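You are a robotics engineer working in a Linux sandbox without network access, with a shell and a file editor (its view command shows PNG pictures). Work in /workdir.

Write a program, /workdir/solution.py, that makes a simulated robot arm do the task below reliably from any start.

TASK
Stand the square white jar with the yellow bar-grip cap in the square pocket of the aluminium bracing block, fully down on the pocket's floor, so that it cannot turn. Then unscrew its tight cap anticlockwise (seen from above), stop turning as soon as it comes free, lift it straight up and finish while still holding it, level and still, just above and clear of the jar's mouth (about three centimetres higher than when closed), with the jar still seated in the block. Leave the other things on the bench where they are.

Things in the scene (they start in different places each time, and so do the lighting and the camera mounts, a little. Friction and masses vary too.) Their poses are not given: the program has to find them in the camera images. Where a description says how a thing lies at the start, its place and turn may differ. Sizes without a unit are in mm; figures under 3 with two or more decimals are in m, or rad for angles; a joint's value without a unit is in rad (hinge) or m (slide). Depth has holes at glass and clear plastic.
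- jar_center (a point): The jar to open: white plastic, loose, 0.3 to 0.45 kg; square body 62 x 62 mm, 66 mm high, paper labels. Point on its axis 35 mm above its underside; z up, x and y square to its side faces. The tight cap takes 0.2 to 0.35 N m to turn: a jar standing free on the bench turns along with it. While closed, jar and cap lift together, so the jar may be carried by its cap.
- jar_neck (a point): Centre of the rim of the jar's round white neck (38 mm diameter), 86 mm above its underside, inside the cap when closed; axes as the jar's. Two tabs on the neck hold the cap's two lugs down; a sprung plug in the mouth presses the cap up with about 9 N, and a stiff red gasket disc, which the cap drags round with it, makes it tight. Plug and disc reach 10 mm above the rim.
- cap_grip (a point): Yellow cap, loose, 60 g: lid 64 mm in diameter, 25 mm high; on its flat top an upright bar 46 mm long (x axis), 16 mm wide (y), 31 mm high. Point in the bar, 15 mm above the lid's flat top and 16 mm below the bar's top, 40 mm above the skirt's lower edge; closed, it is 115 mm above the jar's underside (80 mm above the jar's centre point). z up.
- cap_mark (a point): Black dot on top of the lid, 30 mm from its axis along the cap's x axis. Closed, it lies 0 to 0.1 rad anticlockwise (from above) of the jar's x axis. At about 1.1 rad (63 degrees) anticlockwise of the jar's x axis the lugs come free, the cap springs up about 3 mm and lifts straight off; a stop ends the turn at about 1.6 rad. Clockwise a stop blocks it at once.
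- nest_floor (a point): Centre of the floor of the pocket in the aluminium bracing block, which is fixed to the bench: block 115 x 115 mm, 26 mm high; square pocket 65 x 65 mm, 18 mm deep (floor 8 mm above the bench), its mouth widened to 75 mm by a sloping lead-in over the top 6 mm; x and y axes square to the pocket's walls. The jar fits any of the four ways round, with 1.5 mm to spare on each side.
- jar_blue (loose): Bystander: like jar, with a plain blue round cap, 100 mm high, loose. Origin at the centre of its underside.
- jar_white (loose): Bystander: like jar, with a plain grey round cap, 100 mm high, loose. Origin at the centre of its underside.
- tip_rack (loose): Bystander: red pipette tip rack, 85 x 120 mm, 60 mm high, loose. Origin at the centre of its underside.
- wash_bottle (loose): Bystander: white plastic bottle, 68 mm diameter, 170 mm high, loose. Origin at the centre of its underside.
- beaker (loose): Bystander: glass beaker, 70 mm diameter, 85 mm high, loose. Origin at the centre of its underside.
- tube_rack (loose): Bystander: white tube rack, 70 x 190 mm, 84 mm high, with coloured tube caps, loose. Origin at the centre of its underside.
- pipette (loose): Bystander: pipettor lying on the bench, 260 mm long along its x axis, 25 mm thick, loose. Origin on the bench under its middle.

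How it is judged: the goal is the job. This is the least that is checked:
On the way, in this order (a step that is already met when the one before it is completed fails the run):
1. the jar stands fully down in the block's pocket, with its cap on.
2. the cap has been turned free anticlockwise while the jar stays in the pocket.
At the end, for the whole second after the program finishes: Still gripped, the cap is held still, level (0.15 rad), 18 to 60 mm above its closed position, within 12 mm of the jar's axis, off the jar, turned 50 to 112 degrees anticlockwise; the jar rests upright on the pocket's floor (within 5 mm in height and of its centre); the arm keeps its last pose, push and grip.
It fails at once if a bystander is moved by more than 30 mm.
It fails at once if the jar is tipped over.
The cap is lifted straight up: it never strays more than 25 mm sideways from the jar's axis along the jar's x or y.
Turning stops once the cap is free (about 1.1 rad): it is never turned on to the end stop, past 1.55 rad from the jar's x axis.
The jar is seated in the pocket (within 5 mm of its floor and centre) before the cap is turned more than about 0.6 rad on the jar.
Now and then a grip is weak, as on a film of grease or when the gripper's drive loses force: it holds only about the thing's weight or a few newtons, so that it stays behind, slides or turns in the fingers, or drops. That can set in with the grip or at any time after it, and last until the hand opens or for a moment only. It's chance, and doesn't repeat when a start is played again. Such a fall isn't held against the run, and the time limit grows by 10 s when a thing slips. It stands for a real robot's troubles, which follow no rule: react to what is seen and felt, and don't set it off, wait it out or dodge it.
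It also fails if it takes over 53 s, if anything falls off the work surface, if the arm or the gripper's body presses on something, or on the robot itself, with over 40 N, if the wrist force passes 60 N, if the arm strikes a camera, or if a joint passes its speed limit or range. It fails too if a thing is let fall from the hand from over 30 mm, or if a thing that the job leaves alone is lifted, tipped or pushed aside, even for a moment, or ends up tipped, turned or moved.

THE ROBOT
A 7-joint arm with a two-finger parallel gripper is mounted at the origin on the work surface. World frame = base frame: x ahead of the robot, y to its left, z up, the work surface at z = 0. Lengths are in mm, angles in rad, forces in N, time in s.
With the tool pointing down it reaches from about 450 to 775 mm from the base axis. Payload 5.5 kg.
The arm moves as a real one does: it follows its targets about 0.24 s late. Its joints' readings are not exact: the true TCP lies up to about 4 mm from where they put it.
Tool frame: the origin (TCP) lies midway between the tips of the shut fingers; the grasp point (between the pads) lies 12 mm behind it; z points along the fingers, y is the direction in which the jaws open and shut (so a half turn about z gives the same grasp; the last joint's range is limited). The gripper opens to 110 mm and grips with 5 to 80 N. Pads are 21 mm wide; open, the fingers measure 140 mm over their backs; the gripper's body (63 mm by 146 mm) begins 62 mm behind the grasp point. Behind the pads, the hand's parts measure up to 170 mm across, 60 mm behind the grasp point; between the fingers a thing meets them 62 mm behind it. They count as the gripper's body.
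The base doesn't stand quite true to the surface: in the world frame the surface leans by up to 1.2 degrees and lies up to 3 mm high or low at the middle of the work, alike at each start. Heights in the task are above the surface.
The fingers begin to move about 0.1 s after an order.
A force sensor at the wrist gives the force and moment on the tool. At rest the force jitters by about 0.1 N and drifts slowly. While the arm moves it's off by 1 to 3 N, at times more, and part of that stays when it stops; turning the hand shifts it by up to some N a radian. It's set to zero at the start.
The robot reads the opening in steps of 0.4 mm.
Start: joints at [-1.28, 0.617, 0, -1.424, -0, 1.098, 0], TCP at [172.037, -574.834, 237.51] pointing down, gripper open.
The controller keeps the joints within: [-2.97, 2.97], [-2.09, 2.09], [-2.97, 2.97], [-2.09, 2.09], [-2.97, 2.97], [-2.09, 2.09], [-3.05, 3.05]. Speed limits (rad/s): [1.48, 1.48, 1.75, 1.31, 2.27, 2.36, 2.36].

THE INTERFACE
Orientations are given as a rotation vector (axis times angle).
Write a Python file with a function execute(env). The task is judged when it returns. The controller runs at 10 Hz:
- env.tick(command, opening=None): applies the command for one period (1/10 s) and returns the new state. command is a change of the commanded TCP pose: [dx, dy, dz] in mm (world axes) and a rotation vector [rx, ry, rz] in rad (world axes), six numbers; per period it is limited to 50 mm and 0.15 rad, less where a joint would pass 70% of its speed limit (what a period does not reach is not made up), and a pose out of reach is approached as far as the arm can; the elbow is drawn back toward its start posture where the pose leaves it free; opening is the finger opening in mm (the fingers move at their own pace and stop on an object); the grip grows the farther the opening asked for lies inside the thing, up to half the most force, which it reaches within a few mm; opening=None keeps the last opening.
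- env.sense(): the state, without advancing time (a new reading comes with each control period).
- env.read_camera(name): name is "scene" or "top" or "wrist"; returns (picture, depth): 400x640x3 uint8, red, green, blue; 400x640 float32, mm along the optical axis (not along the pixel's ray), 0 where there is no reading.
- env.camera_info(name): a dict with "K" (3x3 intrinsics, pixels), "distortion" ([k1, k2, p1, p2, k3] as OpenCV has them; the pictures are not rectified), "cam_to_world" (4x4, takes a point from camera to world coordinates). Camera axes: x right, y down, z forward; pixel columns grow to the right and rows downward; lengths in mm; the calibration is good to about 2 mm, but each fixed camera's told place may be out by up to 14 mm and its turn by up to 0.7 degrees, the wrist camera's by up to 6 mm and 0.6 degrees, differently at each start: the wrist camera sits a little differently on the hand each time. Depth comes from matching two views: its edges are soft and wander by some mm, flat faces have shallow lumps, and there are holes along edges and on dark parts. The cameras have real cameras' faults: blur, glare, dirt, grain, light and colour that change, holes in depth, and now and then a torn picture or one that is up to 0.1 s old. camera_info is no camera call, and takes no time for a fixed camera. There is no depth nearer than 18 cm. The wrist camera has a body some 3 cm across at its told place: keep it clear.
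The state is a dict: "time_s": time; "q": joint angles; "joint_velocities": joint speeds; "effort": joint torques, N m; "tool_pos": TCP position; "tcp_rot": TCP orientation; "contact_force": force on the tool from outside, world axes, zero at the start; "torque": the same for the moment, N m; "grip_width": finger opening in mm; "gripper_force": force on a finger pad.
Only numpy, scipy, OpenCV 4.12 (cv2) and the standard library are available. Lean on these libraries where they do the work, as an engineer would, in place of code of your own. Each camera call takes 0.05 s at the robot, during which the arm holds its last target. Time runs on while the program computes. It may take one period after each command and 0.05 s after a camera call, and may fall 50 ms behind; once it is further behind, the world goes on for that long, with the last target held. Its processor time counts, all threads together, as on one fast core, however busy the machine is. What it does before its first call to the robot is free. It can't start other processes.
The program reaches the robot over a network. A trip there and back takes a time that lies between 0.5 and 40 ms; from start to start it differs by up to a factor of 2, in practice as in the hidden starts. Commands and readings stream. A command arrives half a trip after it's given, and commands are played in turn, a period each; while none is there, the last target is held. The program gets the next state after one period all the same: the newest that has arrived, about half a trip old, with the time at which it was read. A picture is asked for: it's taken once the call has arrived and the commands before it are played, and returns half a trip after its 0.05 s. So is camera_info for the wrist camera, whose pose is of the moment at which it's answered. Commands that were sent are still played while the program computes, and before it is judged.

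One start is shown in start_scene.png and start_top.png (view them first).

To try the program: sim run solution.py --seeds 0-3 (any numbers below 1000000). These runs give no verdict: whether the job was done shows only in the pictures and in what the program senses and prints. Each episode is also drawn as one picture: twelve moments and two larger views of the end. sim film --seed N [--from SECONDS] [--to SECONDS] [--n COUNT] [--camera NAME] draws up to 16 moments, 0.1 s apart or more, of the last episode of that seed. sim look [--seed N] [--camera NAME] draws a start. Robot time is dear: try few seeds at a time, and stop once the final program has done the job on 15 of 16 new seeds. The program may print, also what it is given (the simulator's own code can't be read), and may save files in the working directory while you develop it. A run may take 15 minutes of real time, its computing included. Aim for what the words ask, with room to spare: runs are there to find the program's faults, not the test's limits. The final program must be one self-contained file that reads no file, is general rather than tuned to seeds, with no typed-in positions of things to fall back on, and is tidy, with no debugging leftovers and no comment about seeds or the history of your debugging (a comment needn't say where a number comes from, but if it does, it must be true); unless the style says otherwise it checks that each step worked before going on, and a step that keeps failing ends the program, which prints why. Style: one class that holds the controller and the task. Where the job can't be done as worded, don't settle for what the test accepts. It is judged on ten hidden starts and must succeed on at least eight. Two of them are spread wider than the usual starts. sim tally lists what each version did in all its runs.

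View /workdir/start_scene.png

View /workdir/start_top.png

```bash
cd /workdir; ls -la; sim --help; sim run --help; sim look --help; sim film --help; nproc; python3 -V
```

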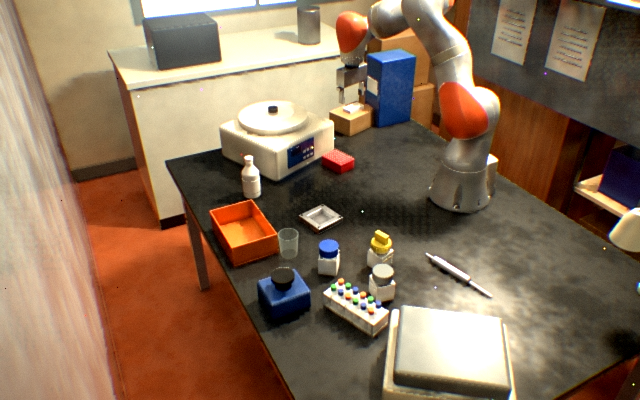

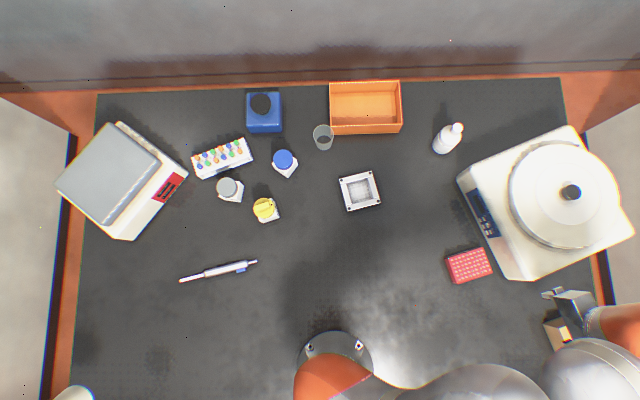

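```text
total 764
drwxr-xr-x  3 agent agent   4096 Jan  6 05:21 .
drwxr-xr-x 23 root  root    4096 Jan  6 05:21 ..
drwxr-xr-x  2 agent agent   4096 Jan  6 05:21 pics
-rw-r--r--  1 agent agent 408378 Jan  1  1970 start_scene.png
-rw-r--r--  1 agent agent 356796 Jan  1  1970 start_top.png
usage: sim [-h] {run,look,film,tally} ...

positional arguments:
  {run,look,film,tally}

options:
  -h, --help            show this help message and exit
usage: sim run [-h] [--seeds SEEDS] [--film] program

positional arguments:
  program

options:
  -h, --help     show this help message and exit
  --seeds SEEDS
  --film
usage: sim look [-h] [--seed SEED] [--camera CAMERA]

options:
  -h, --help       show this help message and exit
  --seed SEED
  --camera CAMERA
usage: sim film [-h] [--seed SEED] [--from START] [--to STOP] [--n N]
                [--camera CAMERA]

options:
  -h, --help       show this help message and exit
  --seed SEED
  --from START
  --to STOP
  --n N
  --camera CAMERA
4
Python 3.13.15
```

```bash
cd /workdir; for s in 1 2 3 4 5 6; do sim look --seed $s --camera top; done; sim look --seed 1 --camera wrist; ls pics
cat > probe.py <<'E'
import numpy as np, pickle, time
def execute(env):
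    s=env.sense(); print(s)
    d={}
    for n in ("scene","top","wrist"):
        i=env.camera_info(n); print(n,i)
        d[n]=(env.read_camera(n),i)
    print(env.sense()['time_s'])
    pickle.dump((s,d),open('/workdir/probe.pkl','wb'))
E
sim run probe.py --seeds 0; ls
```

```text
picture: /workdir/pics/look_1.png
picture: /workdir/pics/look_2.png
picture: /workdir/pics/look_3.png
picture: /workdir/pics/look_4.png
picture: /workdir/pics/look_5.png
picture: /workdir/pics/look_6.png
picture: /workdir/pics/look_7.png
look_1.png
look_2.png
look_3.png
look_4.png
look_5.png
look_6.png
look_7.png
seed 0: ran (1.54 s)
  peaks (forces smoothed over 0.04 s; joint_speed as a share of its limit): {'wrist_N': 0.02, 'joint_speed': 0.0}
  printed:
    {'time_s': 0.0, 'q': array([-1.28000725e+00,  6.17295988e-01,  1.41890047e-05, -1.42439679e+00,
            6.97560953e-08,  1.09828048e+00,  1.38896829e-05]), 'joint_velocities': array([-0.00165906, -0.00049142, -0.00106808,  0.00031773,  0.00067435,
            0.00251055,  0.00029061]), 'effort': array([-4.48962731e-01, -6.01897321e+01, -7.36528789e-01,  2.46961485e+01,
           -6.72030514e-01, -6.98359318e-03,  1.29206443e-02]), 'tool_pos': array([ 172.04217837, -574.84051748,  237.51380713]), 'tcp_rot': array([ 1.87537803e+00,  2.51880302e+00, -1.50804030e-03]), 'contact_force': array([0., 0., 0.]), 'torque': array([-0.00151436, -0.00097954, -0.00227784]), 'gripper_force': 0.0, 'grip_width': 110.54399999999998}
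    scene {'K': array([[504.22222222,   0.        , 333.5       ],
           [  0.        , 504.22222222, 211.38888889],
           [  0.        ,   0.        ,   1.        ]]), 'distortion': array([-0.0024,  0.    ,  0.    ,  0.    ,  0.    ]), 'cam_to_world': array([[-8.69083991e-01,  2.87714442e-01, -4.02384662e-01,
             1.25744615e+03],
           [ 4.94547505e-01,  5.23065049e-01, -6.94136672e-01,
             1.25113493e+03],
           [ 1.07602074e-02, -8.02261400e-01, -5.96875920e-01,
             1.14995726e+03],
           [ 0.00000000e+00,  0.00000000e+00,  0.00000000e+00,
             1.00000000e+00]])}
    top {'K': array([[366.35,   0.  , 321.98],
           [  0.  , 366.46, 193.03],
           [  0.  ,   0.  ,   1.  ]]), 'distortion': array([-0.0326 ,  0.03686, -0.00016, -0.00024, -0.01284]), 'cam_to_world': array([[-3.04936379e-02, -9.75051039e-01,  2.19876350e-01,
             3.17996482e+02],
           [-9.99504743e-01,  3.14562996e-02,  8.77592842e-04,
            -1.04835044e+01],
           [-7.77219416e-03, -2.19740694e-01, -9.75527355e-01,
             1.21099282e+03],
           [ 0.00000000e+00,  0.00000000e+00,  0.00000000e+00,
             1.00000000e+00]])}
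    wrist {'K': array([[363.56666667,   0.        , 319.5       ],
           [  0.        , 364.07777778, 199.5       ],
           [  0.        ,   0.        ,   1.        ]]), 'distortion': array([-0.03683,  0.055  ,  0.     ,  0.     ,  0.     ]), 'cam_to_world': array([[-9.57958807e-01, -2.77176276e-01, -7.40826314e-02,
             1.94071840e+02],
           [-2.86904681e-01,  9.26182343e-01,  2.44687496e-01,
            -6.37610380e+02],
           [ 7.92456334e-04,  2.55655196e-01, -9.66767704e-01,
             3.74853268e+02],
           [ 0.00000000e+00,  0.00000000e+00,  0.00000000e+00,
             1.00000000e+00]])}
    0.2333
1 run
pics
probe.pkl
probe.py
start_scene.png
start_top.png
```

```bash
cd /workdir; python3 -c "
import cv2,numpy as np
I=[cv2.imread(f'pics/look_{i}.png') for i in range(1,7)]
print(I[0].shape)
cv2.imwrite('m.png',np.vstack([np.hstack(I[i:i+2]) for i in (0,2,4)]))"
```

View /workdir/m.png

View /workdir/pics/look_7.png

```text
(400, 640, 3)
```

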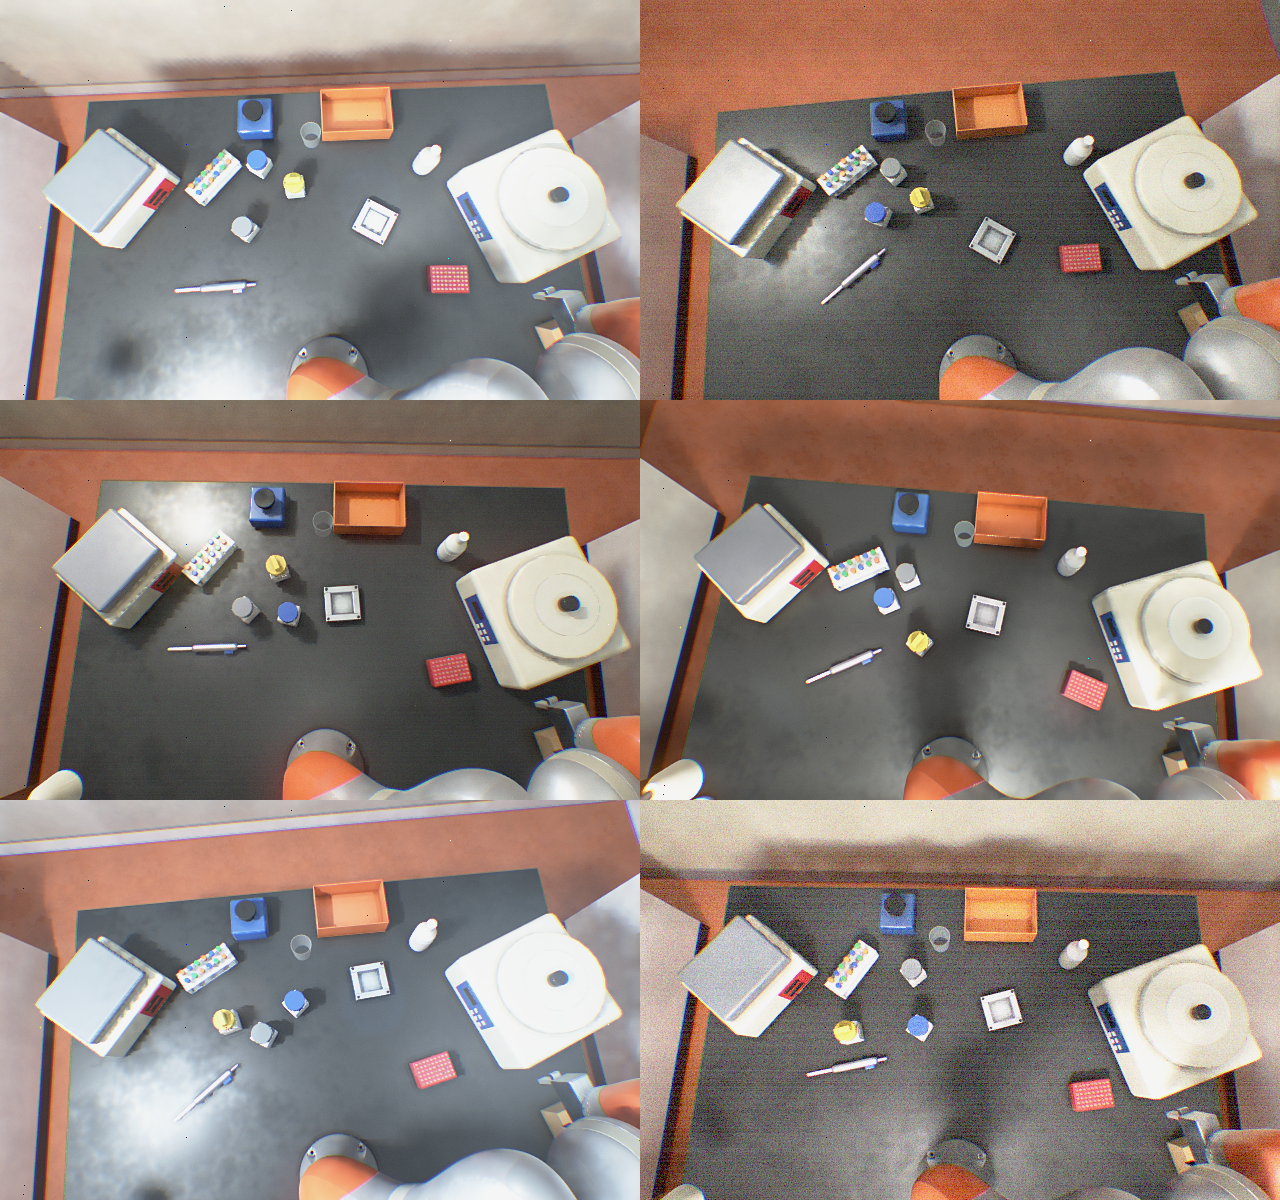

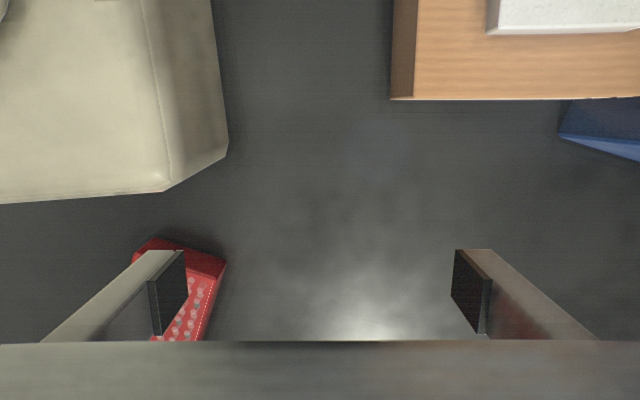

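```bash
cd /workdir; cat > a.py <<'E'
import pickle,numpy as np,cv2
from scipy.spatial.transform import Rotation as R
s,d=pickle.load(open('probe.pkl','rb'))
def cloud(dep,i):
    v,u=np.mgrid[:400,:640]
    n=cv2.undistortPoints(np.stack([u,v],-1).reshape(-1,1,2).astype(np.float32),i['K'],i['distortion']).reshape(400,640,2)
    P=np.dstack([n*dep[...,None],dep]);T=i['cam_to_world']
    return P@T[:3,:3].T+T[:3,3]
T=np.eye(4);T[:3,:3]=R.from_rotvec(s['tcp_rot']).as_matrix();T[:3,3]=s['tool_pos']
np.set_printoptions(precision=3,suppress=True)
print(T);print(np.linalg.inv(T)@d['wrist'][1]['cam_to_world'])
o=[]
for n in('top','scene'):
    (im,dep),i=d[n];P=cloud(dep,i)
    z=P[...,2]
    a=cv2.applyColorMap(np.clip((z+20)/80*255,0,255).astype(np.uint8),cv2.COLORMAP_JET);a[dep==0]=0
    b=cv2.applyColorMap(np.clip((z)/300*255,0,255).astype(np.uint8),cv2.COLORMAP_JET);b[dep==0]=0
    o.append(np.hstack([a,b]))
    if n=='top':
        for u,v in[(360,190),(265,207),(571,190),(540,190),(456,128),(560,292),(365,82),(100,180)]:print(u,v,P[v,u])
cv2.imwrite('m.png',np.vstack(o))
E
python3 a.py
```

View /workdir/m.png

```text
[[  -0.287    0.958    0.     172.042]
 [   0.958    0.287   -0.002 -574.841]
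 [  -0.002    0.      -1.     237.514]
 [   0.       0.       0.       1.   ]]
[[  -0.       0.966    0.257  -66.673]
 [  -1.       0.      -0.001    3.109]
 [  -0.001   -0.257    0.966 -137.232]
 [   0.       0.       0.       1.   ]]
360 190 [ 597.564 -138.786   -1.087]
265 207 [549.07  183.881  -0.597]
571 190 [ 317.996  -10.484 1210.993]
540 190 [ 317.996  -10.484 1210.993]
456 128 [ 812.476 -491.56    -3.288]
560 292 [ 240.593 -768.643  -10.148]
365 82 [ 317.996  -10.484 1210.993]
100 180 [610.574 642.194 180.363]
```

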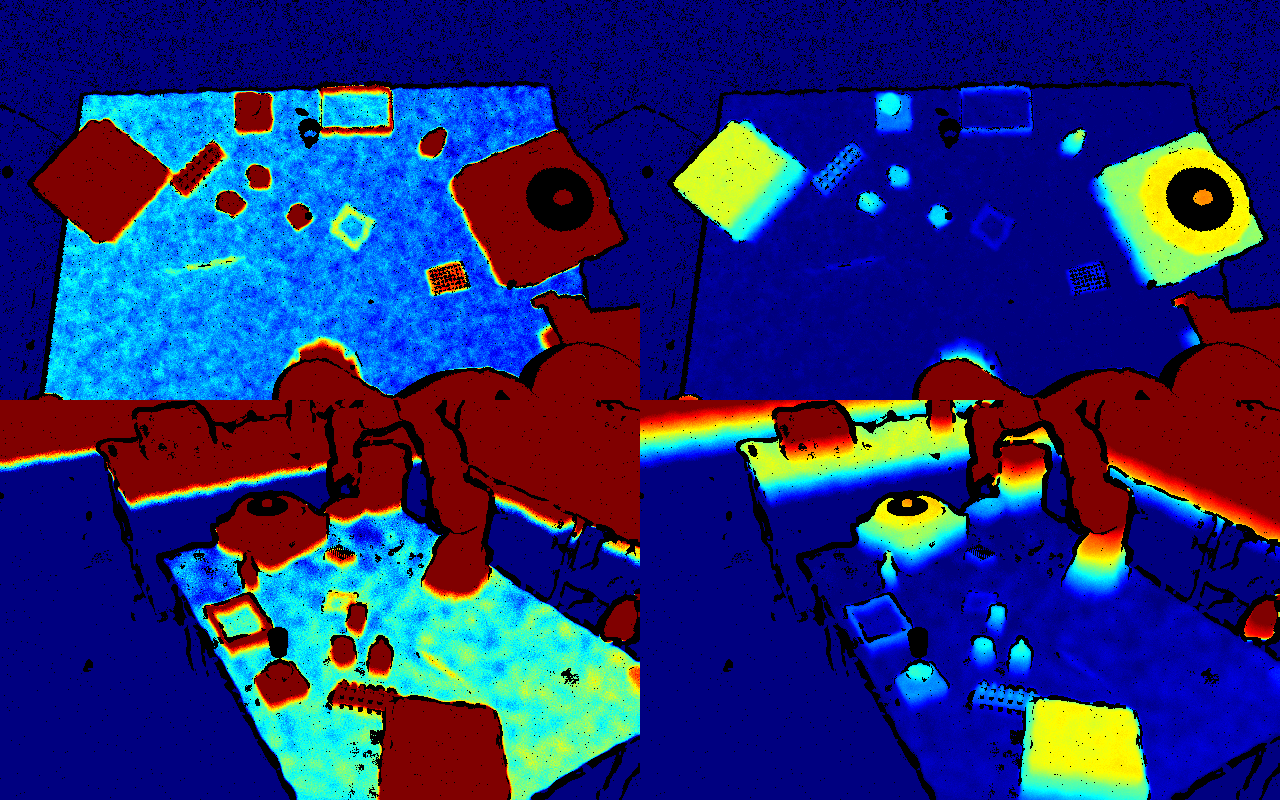

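```bash
cd /workdir; mkdir -p data; cat > probe.py <<'E'
import numpy as np, pickle, time, cv2, os
from scipy.spatial.transform import Rotation as R
def cloud(dep,i):
    v,u=np.mgrid[:400,:640]
    n=cv2.undistortPoints(np.stack([u,v],-1).reshape(-1,1,2).astype(np.float32),i['K'],i['distortion']).reshape(400,640,2)
    P=np.dstack([n*dep[...,None],dep]);T=i['cam_to_world']
    return P@T[:3,:3].T+T[:3,3]
def coarse(im,dep,i):
    P=cloud(dep,i);ok=dep>0
    m=ok&(P[...,0]>250)&(P[...,0]<850)&(abs(P[...,1])<500)&(abs(P[...,2])<40)
    Q=P[m][::5];A=np.c_[Q[:,:2],np.ones(len(Q))];k=np.ones(len(Q),bool)
    for t in(15,8,5,4,4):
        c=np.linalg.lstsq(A[k],Q[k,2],rcond=None)[0];k=abs(A@c-Q[:,2])<t
    h=P[...,2]-P[...,:2]@c[:2]-c[2]
    hsv=cv2.cvtColor(cv2.GaussianBlur(im,(3,3),0),cv2.COLOR_RGB2HSV)
    y=ok&(hsv[...,0]>19)&(hsv[...,0]<38)&(hsv[...,1]>80)&(h>80)&(h<145)&(P[...,0]>300)&(abs(P[...,1])<500)
    n,l,st,_=cv2.connectedComponentsWithStats(y.astype(np.uint8))
    cap=np.median(P[l==1+np.argmax(st[1:,4])],0)
    g=5;ix=((P[...,0]-250)/g).astype(int);iy=((P[...,1]+600)/g).astype(int)
    m=ok&(ix>=0)&(ix<130)&(iy>=0)&(iy<240)
    H=np.zeros((130,240),np.float32);N=H.copy()
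    np.add.at(H,(ix[m],iy[m]),np.clip(h[m],-5,60));np.add.at(N,(ix[m],iy[m]),1);H/=np.maximum(N,1)
    X,Y=np.mgrid[-15:16,-15:16]*g;best=(1e18,)
    for a in np.arange(0,90,10)*np.pi/180:
        r=np.maximum(abs(X*np.cos(a)+Y*np.sin(a)),abs(-X*np.sin(a)+Y*np.cos(a)))
        T=cv2.GaussianBlur(np.where(r<35,8,np.where(r<57.5,26,0)).astype(np.float32),(0,0),1)
        S=cv2.matchTemplate(H,T,cv2.TM_SQDIFF);v,_,p,_=cv2.minMaxLoc(S)
        if v<best[0]:best=(v,250+(p[1]+15.5)*g,-600+(p[0]+15.5)*g,a)
    print(c,cap,best)
    return cap[:2],np.array(best[1:3])
def rot(psi): return R.from_euler('z',psi)*R.from_euler('x',np.pi)
def execute(env):
    log=[];views=[]
    def snap(n):
        i=env.camera_info(n);im,dep=env.read_camera(n);views.append((n,im,dep,i,env.sense()));return im,dep,i
    cap,blk=coarse(*snap('top'));snap('scene');snap('wrist')
    s=env.sense();cur=[s['tool_pos'].copy(),R.from_rotvec(s['tcp_rot'])]
    def go(p,psi,v=35,w=.13,wait=7,op=None):
        d=np.array(p)-cur[0];r=(rot(psi)*cur[1].inv()).as_rotvec()
        n=int(np.ceil(max(np.linalg.norm(d)/v,np.linalg.norm(r)/w,1)))
        for k in range(n+wait):
            f=1/n if k<n else 0
            cur[0]=cur[0]+d*f
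            s=env.tick(np.r_[d*f,r*f],op);log.append((cur[0].copy(),s))
        cur[1]=rot(psi)
        print(round(s['time_s'],1),(s['tool_pos']-p).round(2),(R.from_rotvec(s['tcp_rot'])*cur[1].inv()).as_rotvec().round(4),s['contact_force'].round(1),s['torque'].round(3),s['q'].round(2))
    go([172,-575,310],1.86,v=20,wait=0)
    go([420,-400,310],2.3,wait=0)
    az=np.arctan2(blk[1],blk[0])+np.pi
    go([*blk,260],az-1.3,wait=0)
    go([*blk,195],az-1.5,v=20);snap('wrist');snap('wrist')
    go([*blk,195],az);snap('wrist')
    go([*blk,195],az+1.5);snap('wrist')
    go([*cap,195],az+1.5);snap('wrist');snap('wrist')
    go([*cap,195],az);snap('wrist')
    go([*cap,195],az-1.5);snap('wrist')
    pickle.dump((views,log),open('/workdir/data/p%d.pkl'%len(os.listdir('/workdir/data')),'wb'))
E
sim run probe.py --seeds 1; sim run probe.py --seeds 3; sim run probe.py --seeds 6; ls data pics
```

```text
seed 1: ran (14.96 s, 0.07 s of it while the program computed)
  peaks (forces smoothed over 0.04 s; joint_speed as a share of its limit): {'wrist_N': 3.67, 'joint_speed': 0.65}
  printed:
    [ 0.00259045  0.015427   -2.31642418] [586.65681332  99.47887493 103.47403814] (20599.421875, 472.5, -152.5, np.float64(1.0471975511965976))
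    0.8 [  0.1   -0.13 -45.04] [-0.0007 -0.0002  0.001 ] [ 0.3  0.5 -2.1] [-0.001 -0.001 -0.003] [-1.28  0.59 -0.   -1.39  0.    1.16  0.  ]
    1.6 [-7.142e+01 -5.262e+01 -4.000e-02] [ 1.000e-04  0.000e+00 -1.286e-01] [-1.   2.1 -0.5] [-0.008  0.001 -0.001] [-0.99  0.49  0.11 -1.44 -0.06  1.22  0.1 ]
    2.5 [-15.26 -81.34  16.4 ] [-1.000e-04  1.000e-04  2.532e-01] [-0.2 -1.6  0.6] [ 0.003 -0.006  0.001] [-0.54  0.39  0.09 -1.67 -0.04  1.08  0.92]
    3.5 [ 0.01 -0.01  0.18] [0.     0.     0.0006] [-0.1  0.2  0. ] [ 0.002 -0.005  0.003] [-0.33  0.47  0.02 -1.8  -0.01  0.88  1.51]
    5.7 [-0.    0.   -0.01] [ 0.      0.     -0.0014] [0.1 0.3 0. ] [ 0.003  0.006 -0.003] [-0.51  0.48  0.25 -1.8  -0.15  0.88  0.12]
    7.7 [-0.02  0.   -0.03] [ 0.      0.0001 -0.0014] [-0.1  0.6  0. ] [ 0.007  0.006 -0.009] [-0.6   0.49  0.37 -1.8  -0.22  0.89 -1.31]
    9.3 [-0.13 -0.37 -0.02] [0.     0.     0.0001] [-0.3  0.6  0.1] [ 0.012  0.007 -0.015] [ 0.01  0.67  0.24 -1.48 -0.18  1.02 -0.9 ]
    11.5 [0. 0. 0.] [-0.     -0.      0.0015] [ 0.2  0.2 -0.1] [ 0.003  0.002 -0.005] [ 0.25  0.66 -0.12 -1.48  0.09  1.01  0.42]
    13.5 [-0.01 -0.01 -0.03] [-0.      0.0001  0.0015] [-0.1 -0.  -0. ] [0.007 0.003 0.003] [ 0.37  0.68 -0.3  -1.48  0.22  1.02  1.83]
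seed 1 drawn, picture: /workdir/pics/film_2_1.png
1 run
seed 3: ran (14.97 s, 0.07 s of it while the program computed)
  peaks (forces smoothed over 0.04 s; joint_speed as a share of its limit): {'wrist_N': 3.69, 'joint_speed': 0.56}
  printed:
    [ 0.00321874 -0.00288531  1.27505484] [628.99648643 158.39571332 107.85490847] (24334.78125, 527.5, -57.5, np.float64(0.17453292519943295))
    0.7 [  0.11  -0.14 -43.73] [-0.0006 -0.0002  0.001 ] [-0.4  1.  -0.6] [-0.006 -0.    -0.002] [-1.28  0.59 -0.   -1.39  0.    1.16  0.  ]
    1.6 [-6.914e+01 -5.099e+01 -4.000e-02] [ 1.000e-04  1.000e-04 -1.246e-01] [-0.5 -0.1  1.4] [-0.005  0.005  0.001] [-0.99  0.49  0.11 -1.44 -0.06  1.22  0.1 ]
    2.7 [-23.04 -79.89  11.62] [-0.000e+00 -1.000e-04  1.314e-01] [ 0.8  0.3 -0.9] [-0.001 -0.002 -0.001] [-0.36  0.42  0.13 -1.65 -0.06  1.08  1.06]
    3.8 [ 0.   -0.    0.16] [0.     0.     0.0006] [ 0.1 -0.1 -0. ] [ 0.002  0.01  -0.001] [-0.15  0.53  0.05 -1.69 -0.03  0.92  1.52]
    5.9 [ 0.    0.01 -0.  ] [ 0.      0.     -0.0013] [-0.2  0.  -0.1] [-0.004  0.007 -0.002] [-0.31  0.55  0.27 -1.69 -0.17  0.93  0.14]
    7.9 [-0.02  0.02 -0.02] [ 0.      0.0001 -0.0013] [-0.2 -0.2 -0. ] [-0.001  0.005 -0.003] [-0.39  0.56  0.38 -1.69 -0.25  0.94 -1.3 ]
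    9.4 [-0.12 -0.31 -0.02] [0. 0. 0.] [-0.5 -0.2 -0.2] [0.009 0.006 0.002] [ 0.11  0.78  0.23 -1.27 -0.18  1.11 -1.03]
    11.5 [-0.    0.01 -0.01] [0.     0.     0.0014] [-0.3 -0.1 -0.3] [0.005 0.009 0.003] [ 0.31  0.77 -0.12 -1.27  0.09  1.1   0.3 ]
    13.6 [-0.01 -0.   -0.02] [-0.      0.0001  0.0013] [-0.1 -0.1 -0.3] [ 0.007  0.007 -0.001] [ 0.41  0.79 -0.28 -1.27  0.22  1.11  1.72]
seed 3 drawn, picture: /workdir/pics/film_3_3.png
1 run
seed 6: ran (15.52 s, 0.07 s of it while the program computed)
  peaks (forces smoothed over 0.04 s; joint_speed as a share of its limit): {'wrist_N': 3.69, 'joint_speed': 0.57}
  printed:
    [ 9.32237595e-03 -2.98317938e-03 -5.54791808e+00] [438.04619883 340.17312083  99.51912087] (21956.484375, 532.5, -142.5, np.float64(0.17453292519943295))
    0.7 [  0.1   -0.14 -43.72] [-0.0007 -0.0002  0.001 ] [ 0.3 -0.  -0.2] [-0.005  0.012 -0.007] [-1.28  0.59 -0.   -1.39  0.    1.16  0.  ]
    1.6 [-6.916e+01 -5.100e+01 -4.000e-02] [ 1.000e-04  1.000e-04 -1.246e-01] [-1.6 -1.   1.3] [ 0.001  0.006 -0.004] [-0.99  0.49  0.11 -1.44 -0.06  1.22  0.1 ]
    2.5 [-30.23 -73.53  14.2 ] [-0.000e+00 -1.000e-04  2.037e-01] [ 1.1 -1.4  1.5] [-0.003 -0.007  0.005] [-0.47  0.47  0.09 -1.57 -0.04  1.11  0.98]
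    3.6 [-0.02 -0.01  0.16] [0.     0.     0.0006] [ 0.1 -0.3  0.1] [-0.003 -0.006  0.   ] [-0.27  0.57  0.01 -1.63 -0.01  0.94  1.5 ]
    5.7 [-0.02 -0.   -0.01] [-0.      0.0001 -0.0014] [-0.5 -0.   0.2] [0.007 0.005 0.012] [-0.44  0.58  0.25 -1.63 -0.17  0.95  0.13]
    7.7 [-0.04  0.02 -0.04] [ 0.      0.0001 -0.0013] [-0.4 -0.3  0.2] [-0.008  0.013  0.022] [-0.53  0.6   0.37 -1.63 -0.25  0.96 -1.31]
    10.0 [ 0.07 -0.33 -0.02] [-0.      0.      0.0001] [-0.6 -0.4 -0.1] [-0.002  0.023  0.023] [ 0.49  0.59  0.24 -1.62 -0.16  0.96 -0.46]
    12.1 [-0.02  0.    0.  ] [-0.      0.      0.0014] [-0.5 -0.   0.1] [0.003 0.024 0.013] [ 0.75  0.58 -0.12 -1.61  0.08  0.95  0.86]
    14.1 [-0.02 -0.01 -0.02] [-0.      0.0001  0.0013] [-0.1 -0.1  0.2] [-0.001  0.005 -0.005] [ 0.88  0.6  -0.3  -1.61  0.21  0.96  2.26]
seed 6 drawn, picture: /workdir/pics/film_4_6.png
1 run
data:
p0.pkl
p1.pkl
p2.pkl

pics:
film_2_1.png
film_3_3.png
film_4_6.png
look_1.png
look_2.png
look_3.png
look_4.png
look_5.png
look_6.png
look_7.png
```

```bash
cd /workdir; cat > a.py <<'E'
import pickle,numpy as np,cv2
from probe import cloud
rows=[];rows2=[]
for k in range(3):
    V,log=pickle.load(open(f'data/p{k}.pkl','rb'))
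    r=[];r2=[]
    for j in (3,5,7,9):
        n,im,dep,i,s=V[j];z=cloud(dep,i)[...,2]
        a=cv2.applyColorMap(np.clip((z+10)/(50 if j<7 else 150)*255,0,255).astype(np.uint8),cv2.COLORMAP_JET);a[dep==0]=0
        r.append(im[40:360,130:510,::-1]);r2.append(a[40:360,130:510])
    rows.append(np.hstack(r));rows2.append(np.hstack(r2))
cv2.imwrite('m.png',np.vstack(rows));cv2.imwrite('m2.png',np.vstack(rows2))
E
python3 a.py
```

View /workdir/m.png

View /workdir/m2.png

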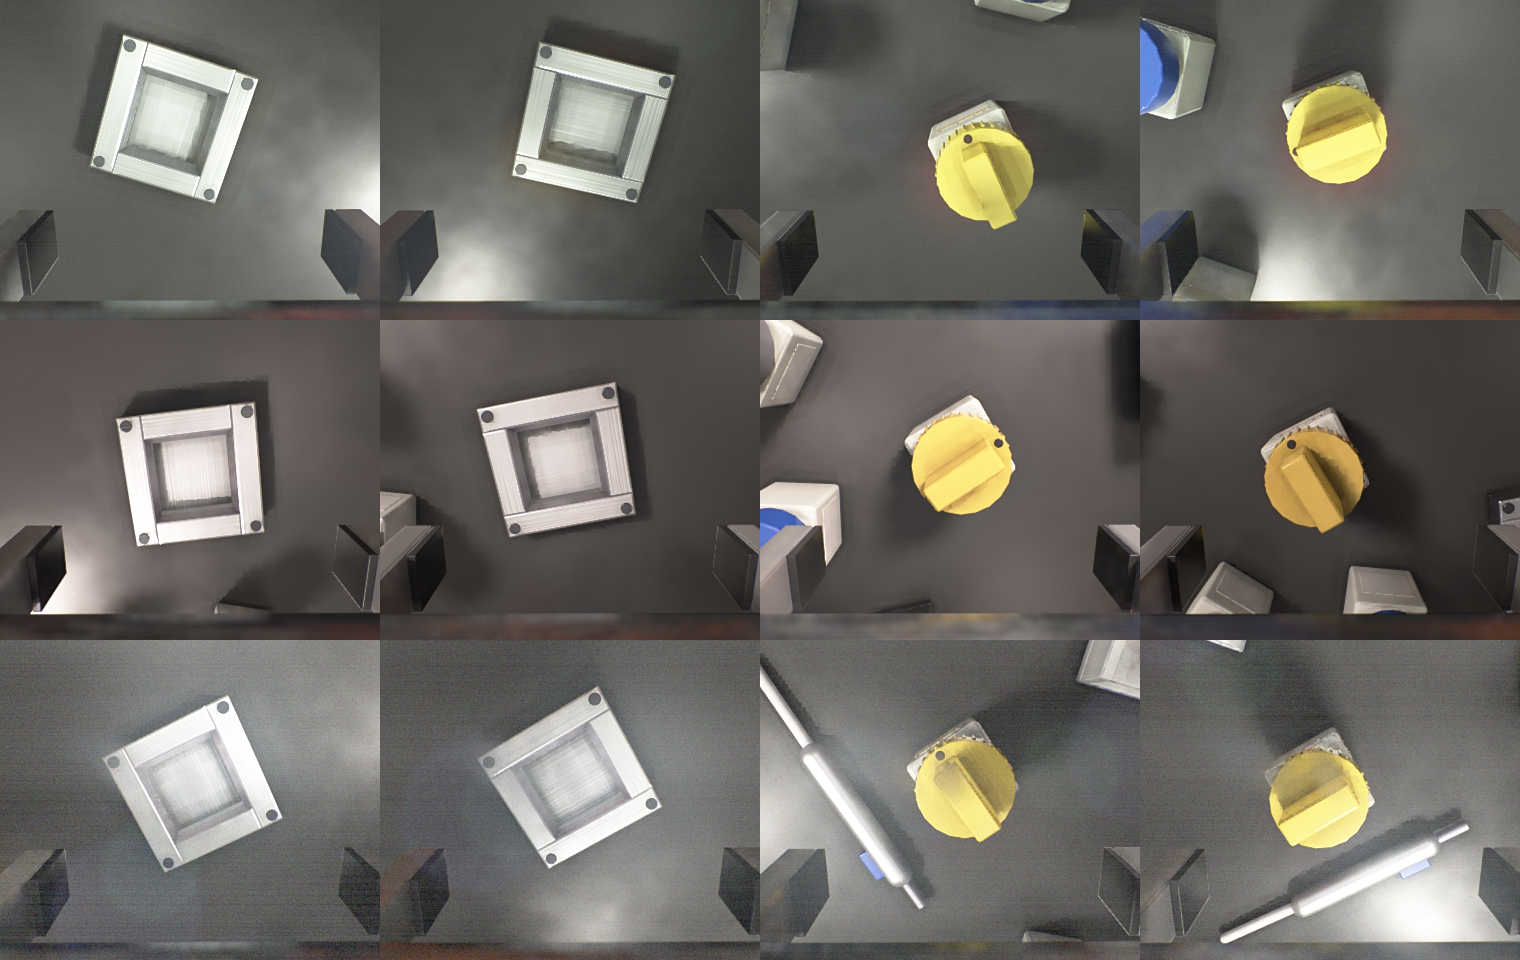

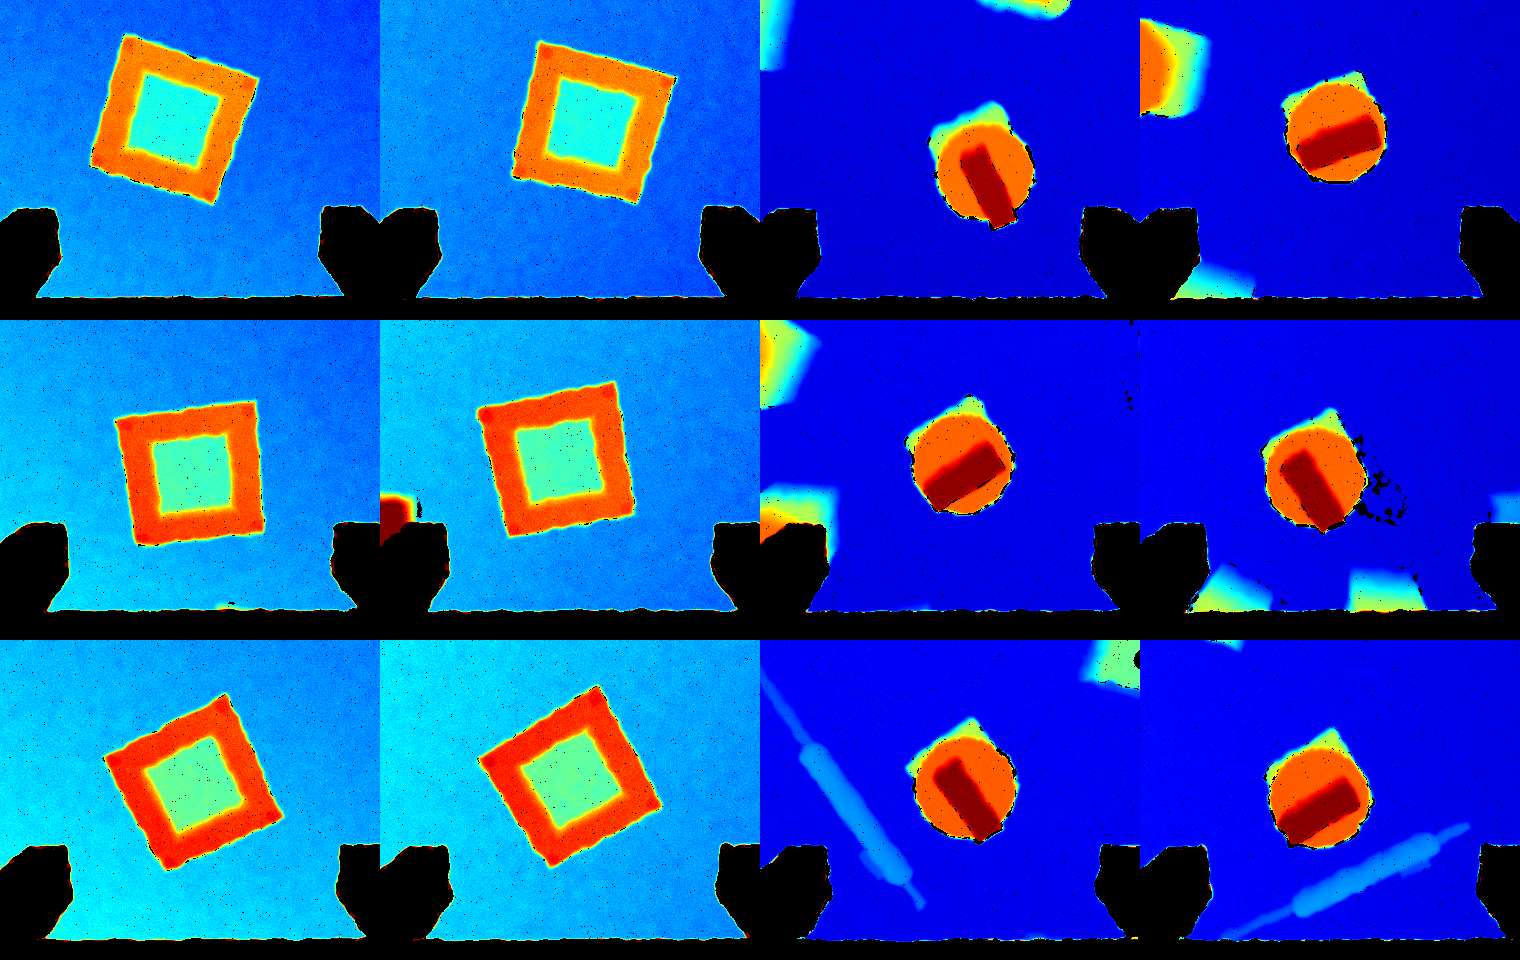

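```bash
cd /workdir; cat > a.py <<'E'
import pickle,numpy as np,cv2,time
from probe import cloud,coarse
from scipy.optimize import least_squares
from scipy.spatial.transform import Rotation as R
np.set_printoptions(precision=3,suppress=True,linewidth=160)
def plane(P,ok):
    Q=P[ok&(abs(P[...,2])<30)][::7];A=np.c_[Q[:,:2],np.ones(len(Q))];k=np.ones(len(Q),bool)
    for t in(10,5,3,2,2):
        c=np.linalg.lstsq(A[k],Q[k,2],rcond=None)[0];k=abs(A@c-Q[:,2])<t
    return c
def ortho(img,i,c,ctr,H,half,g=.5):
    a=np.arange(-half,half+g/2,g);X,Y=np.meshgrid(a+ctr[0],a+ctr[1]);Z=c[0]*X+c[1]*Y+c[2]+H
    T=np.linalg.inv(i['cam_to_world']);Q=np.dstack([X,Y,Z])@T[:3,:3].T+T[:3,3]
    n=Q[...,:2]/Q[...,2:];r=(n**2).sum(-1,keepdims=True);k=i['distortion'];n=n*(1+k[0]*r+k[1]*r*r)
    uv=n*np.diag(i['K'])[:2]+i['K'][:2,2]
    return cv2.remap(img,uv.astype(np.float32),None,cv2.INTER_LINEAR)
def outline(m,ctr,half,g=.5):
    m=cv2.morphologyEx(m.astype(np.uint8),cv2.MORPH_CLOSE,np.ones((5,5)))
    C=max(cv2.findContours(m,cv2.RETR_EXTERNAL,cv2.CHAIN_APPROX_NONE)[0],key=cv2.contourArea)
    return C[:,0]*g-half+ctr
def box(p,x,a,b):
    z=((p-x[:2])@[1,1j])*np.exp(-1j*x[2]);return np.maximum(abs(z.real)-a,abs(z.imag)-b)-x[3]
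rows=[]
for k in range(3):
    V,log=pickle.load(open(f'data/p{k}.pkl','rb'))
    cap,blk=coarse(*V[0][1:4]);row=[]
    for j in range(3,11):
        n,im,dep,i,s=V[j];P=cloud(dep,i);ok=dep>0;c=plane(P,ok)
        h=(P[...,2]-P[...,:2]@c[:2]-c[2]).astype(np.float32);h[~ok]=0;h=cv2.medianBlur(h,3)
        psi=R.from_rotvec(s['tcp_rot']).as_matrix();psi=np.arctan2(psi[1,0],psi[0,0])
        if j<7:
            o=ortho(h,i,c,blk,26,100);p=outline((o>17)&(o<35),blk,100);r=cv2.minAreaRect(p.astype(np.float32))
            f=least_squares(lambda x:box(p,x,57.5,57.5),[*r[0],np.radians(r[2]),0],loss='soft_l1')
            g=ortho(im,i,c,f.x[:2],27,100);G=cv2.GaussianBlur(g.mean(2),(0,0),2);d=[]
            for q in range(4):
                z=49*2**.5*np.exp(1j*(f.x[2]+np.pi/4+q*np.pi/2));u,v=int(200+2*z.real),int(200+2*z.imag)
                t=np.hypot(*np.mgrid[-12:13,-12:13]);t=(t>8).astype(np.float32)
                S=cv2.matchTemplate(G[v-20:v+21,u-20:u+21].astype(np.float32),t,cv2.TM_CCOEFF_NORMED);l=cv2.minMaxLoc(S)[3]
                d.append(((u+l[0]-8-200)+1j*(v+l[1]-8-200))/2)
            d=np.array(d)
            print('blk',round(psi,2),c*[100,100,1],round(c@[*blk,1],1),f.x,np.std(f.fun).round(2),'top',np.median(o[o>20]).round(1),'dots',d.mean().round(2),np.angle((d*np.exp(-1j*(np.pi/4+np.arange(4)*np.pi/2))).sum()).round(3),abs(d).mean().round(1))
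            row.append(cv2.resize(g,(200,200)))
        else:
            o=ortho(h,i,c,cap,131,60);p=outline(o>122,cap,60);r=cv2.minAreaRect(p.astype(np.float32))
            f=least_squares(lambda x:box(p,x,23,8),[*r[0],np.radians(r[2]+90*(r[1][0]<r[1][1])),0],loss='soft_l1')
            top=np.median(o[o>122])
            o=ortho(h,i,c,f.x[:2],100,42);p=outline(o>90,f.x[:2],42)
            f2=least_squares(lambda x:np.hypot(*(p-x[:2]).T)-x[2],[*f.x[:2],32],loss='cauchy')
            m=ok&(h>15)&(h<58)&(np.hypot(*(P[...,:2]-f2.x[:2]).transpose(2,0,1))<48);p=P[m][:,:2]+(h[m]-100)[:,None]*c[:2]
            f3=least_squares(lambda x:box(p,np.r_[f2.x[:2],x],31,31),[f.x[2]-.05,0],loss='soft_l1')
            print('cap',round(psi,2),c*[100,100,1],round(c@[*cap,1],1),f.x,np.std(f.fun).round(2),top.round(1),'lid',f2.x,'body',f3.x,len(p),np.std(f3.fun).round(2))
            row.append(cv2.resize(ortho(im,i,c,f2.x[:2],60,60),(200,200)))
    rows.append(np.hstack(row))
cv2.imwrite('m.png',np.vstack(rows)[...,::-1])
E
python3 a.py
```

```text
[ 0.003  0.015 -2.316] [586.657  99.479 103.474] (20599.421875, 472.5, -152.5, np.float64(1.0471975511965976))
blk 1.33 [ 1.129  0.987 -2.02 ] 1.8 [ 486.234 -173.831    1.018   -0.494] 0.66 top 25.9 dots -0.12j 1.022 70.3
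blk 1.33 [ 1.134  0.997 -2.061] 1.8 [ 486.349 -174.013    1.016   -0.604] 0.69 top 26.0 dots (-0.12+0.12j) 1.023 70.2
blk 2.83 [0.643 0.942 0.23 ] 1.8 [ 481.816 -171.308    1.024   -0.554] 0.68 top 25.9 dots 0j 1.022 70.5
blk -1.95 [ 0.569  0.483 -0.071] 1.9 [ 478.617 -174.8      1.027   -0.191] 0.61 top 26.0 dots (-0.25-0.38j) 1.024 70.2
cap -1.95 [0.465 0.674 0.838] 4.2 [603.322  89.09    1.642  -0.328] 0.61 131.5 lid [603.803  88.624  31.257] body [ 1.62  -0.812] 841 2.98
cap -1.95 [0.465 0.674 0.82 ] 4.2 [603.308  89.329   1.63   -0.473] 0.58 131.5 lid [603.916  88.612  31.304] body [ 1.637 -0.87 ] 740 2.2
cap 2.83 [ 0.54   1.216 -0.355] 4.0 [608.045  90.633   1.627  -0.235] 0.63 131.5 lid [607.926  91.209  30.787] body [ 1.629 -0.373] 375 3.36
cap 1.33 [ 0.972  1.264 -3.046] 3.9 [609.477  87.123   1.621  -0.156] 0.56 131.5 lid [610.284  87.553  31.2  ] body [ 1.624 -0.73 ] 471 2.12
[ 0.003 -0.003  1.275] [628.996 158.396 107.855] (24334.78125, 527.5, -57.5, np.float64(0.17453292519943295))
blk 1.53 [ 1.251  1.099 -2.011] 4.0 [528.125 -46.149   0.079  -0.336] 0.62 top 26.0 dots (-0.38+0.12j) 0.078 70.7
blk 1.53 [ 1.252  1.106 -2.032] 3.9 [527.881 -46.34    0.08   -0.515] 0.65 top 26.0 dots 0.38j 0.079 70.8
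blk 3.03 [0.559 1.188 1.688] 4.0 [529.436 -45.702   0.078  -0.48 ] 0.65 top 26.0 dots (-0.38-0.12j) 0.08 70.8
blk -1.75 [0.351 0.501 2.418] 4.0 [528.885 -44.464   0.08   -0.629] 0.68 top 26.0 dots -0.12j 0.079 70.8
cap -1.75 [0.244 0.688 3.523] 6.1 [635.795 173.137   0.413  -0.046] 0.73 131.7 lid [636.441 173.131  30.99 ] body [ 0.361 -0.508] 468 3.53
cap -1.75 [0.237 0.701 3.556] 6.2 [635.845 173.185   0.416   0.038] 0.67 131.6 lid [636.133 173.2    30.99 ] body [ 0.363 -0.333] 502 3.24
cap 3.03 [0.449 1.431 0.927] 6.0 [637.963 169.93    0.415  -0.09 ] 0.62 131.7 lid [637.491 170.093  31.416] body [ 0.351 -0.741] 441 2.5
cap 1.53 [ 1.11   1.335 -3.194] 5.9 [633.858 168.064   0.423   0.223] 0.91 131.6 lid [634.251 168.578  31.232] body [ 0.404 -1.291] 736 2.93
[ 0.009 -0.003 -5.548] [438.046 340.173  99.519] (21956.484375, 532.5, -142.5, np.float64(0.17453292519943295))
blk 1.38 [1.218 1.063 0.554] 5.5 [ 532.156 -138.874    0.264   -0.461] 0.73 top 26.0 dots (0.25+0.25j) 0.267 71.1
blk 1.38 [1.218 1.072 0.546] 5.5 [ 532.188 -138.919    0.263   -0.425] 0.72 top 26.0 dots (0.25+0.38j) 0.266 71.0
blk 2.88 [0.618 1.076 3.807] 5.6 [ 534.122 -141.722    0.268   -0.395] 0.64 top 26.0 dots (0.25+0.38j) 0.264 70.8
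blk -1.9 [0.494 0.505 3.637] 5.5 [ 536.712 -139.738    0.266   -0.402] 0.58 top 26.0 dots (-0.25+0j) 0.267 71.1
cap -1.9 [0.198 0.618 4.294] 7.3 [449.367 350.949   1.853  -0.371] 0.34 131.6 lid [449.297 350.841  31.281] body [ 1.841 -0.368] 546 3.25
cap -1.9 [0.194 0.642 4.229] 7.3 [449.238 351.32    1.855  -0.31 ] 0.42 131.6 lid [449.128 351.015  31.135] body [ 1.827 -0.05 ] 493 3.13
cap 2.88 [0.257 1.276 1.698] 7.2 [447.627 346.851   1.866  -0.023] 0.59 131.6 lid [447.123 347.711  31.321] body [ 1.846 -0.522] 498 2.74
cap 1.38 [ 0.789  1.274 -0.742] 7.0 [442.851 347.785   1.845  -0.199] 0.51 131.6 lid [443.262 348.918  31.317] body [ 1.842 -1.112] 647 3.05
```

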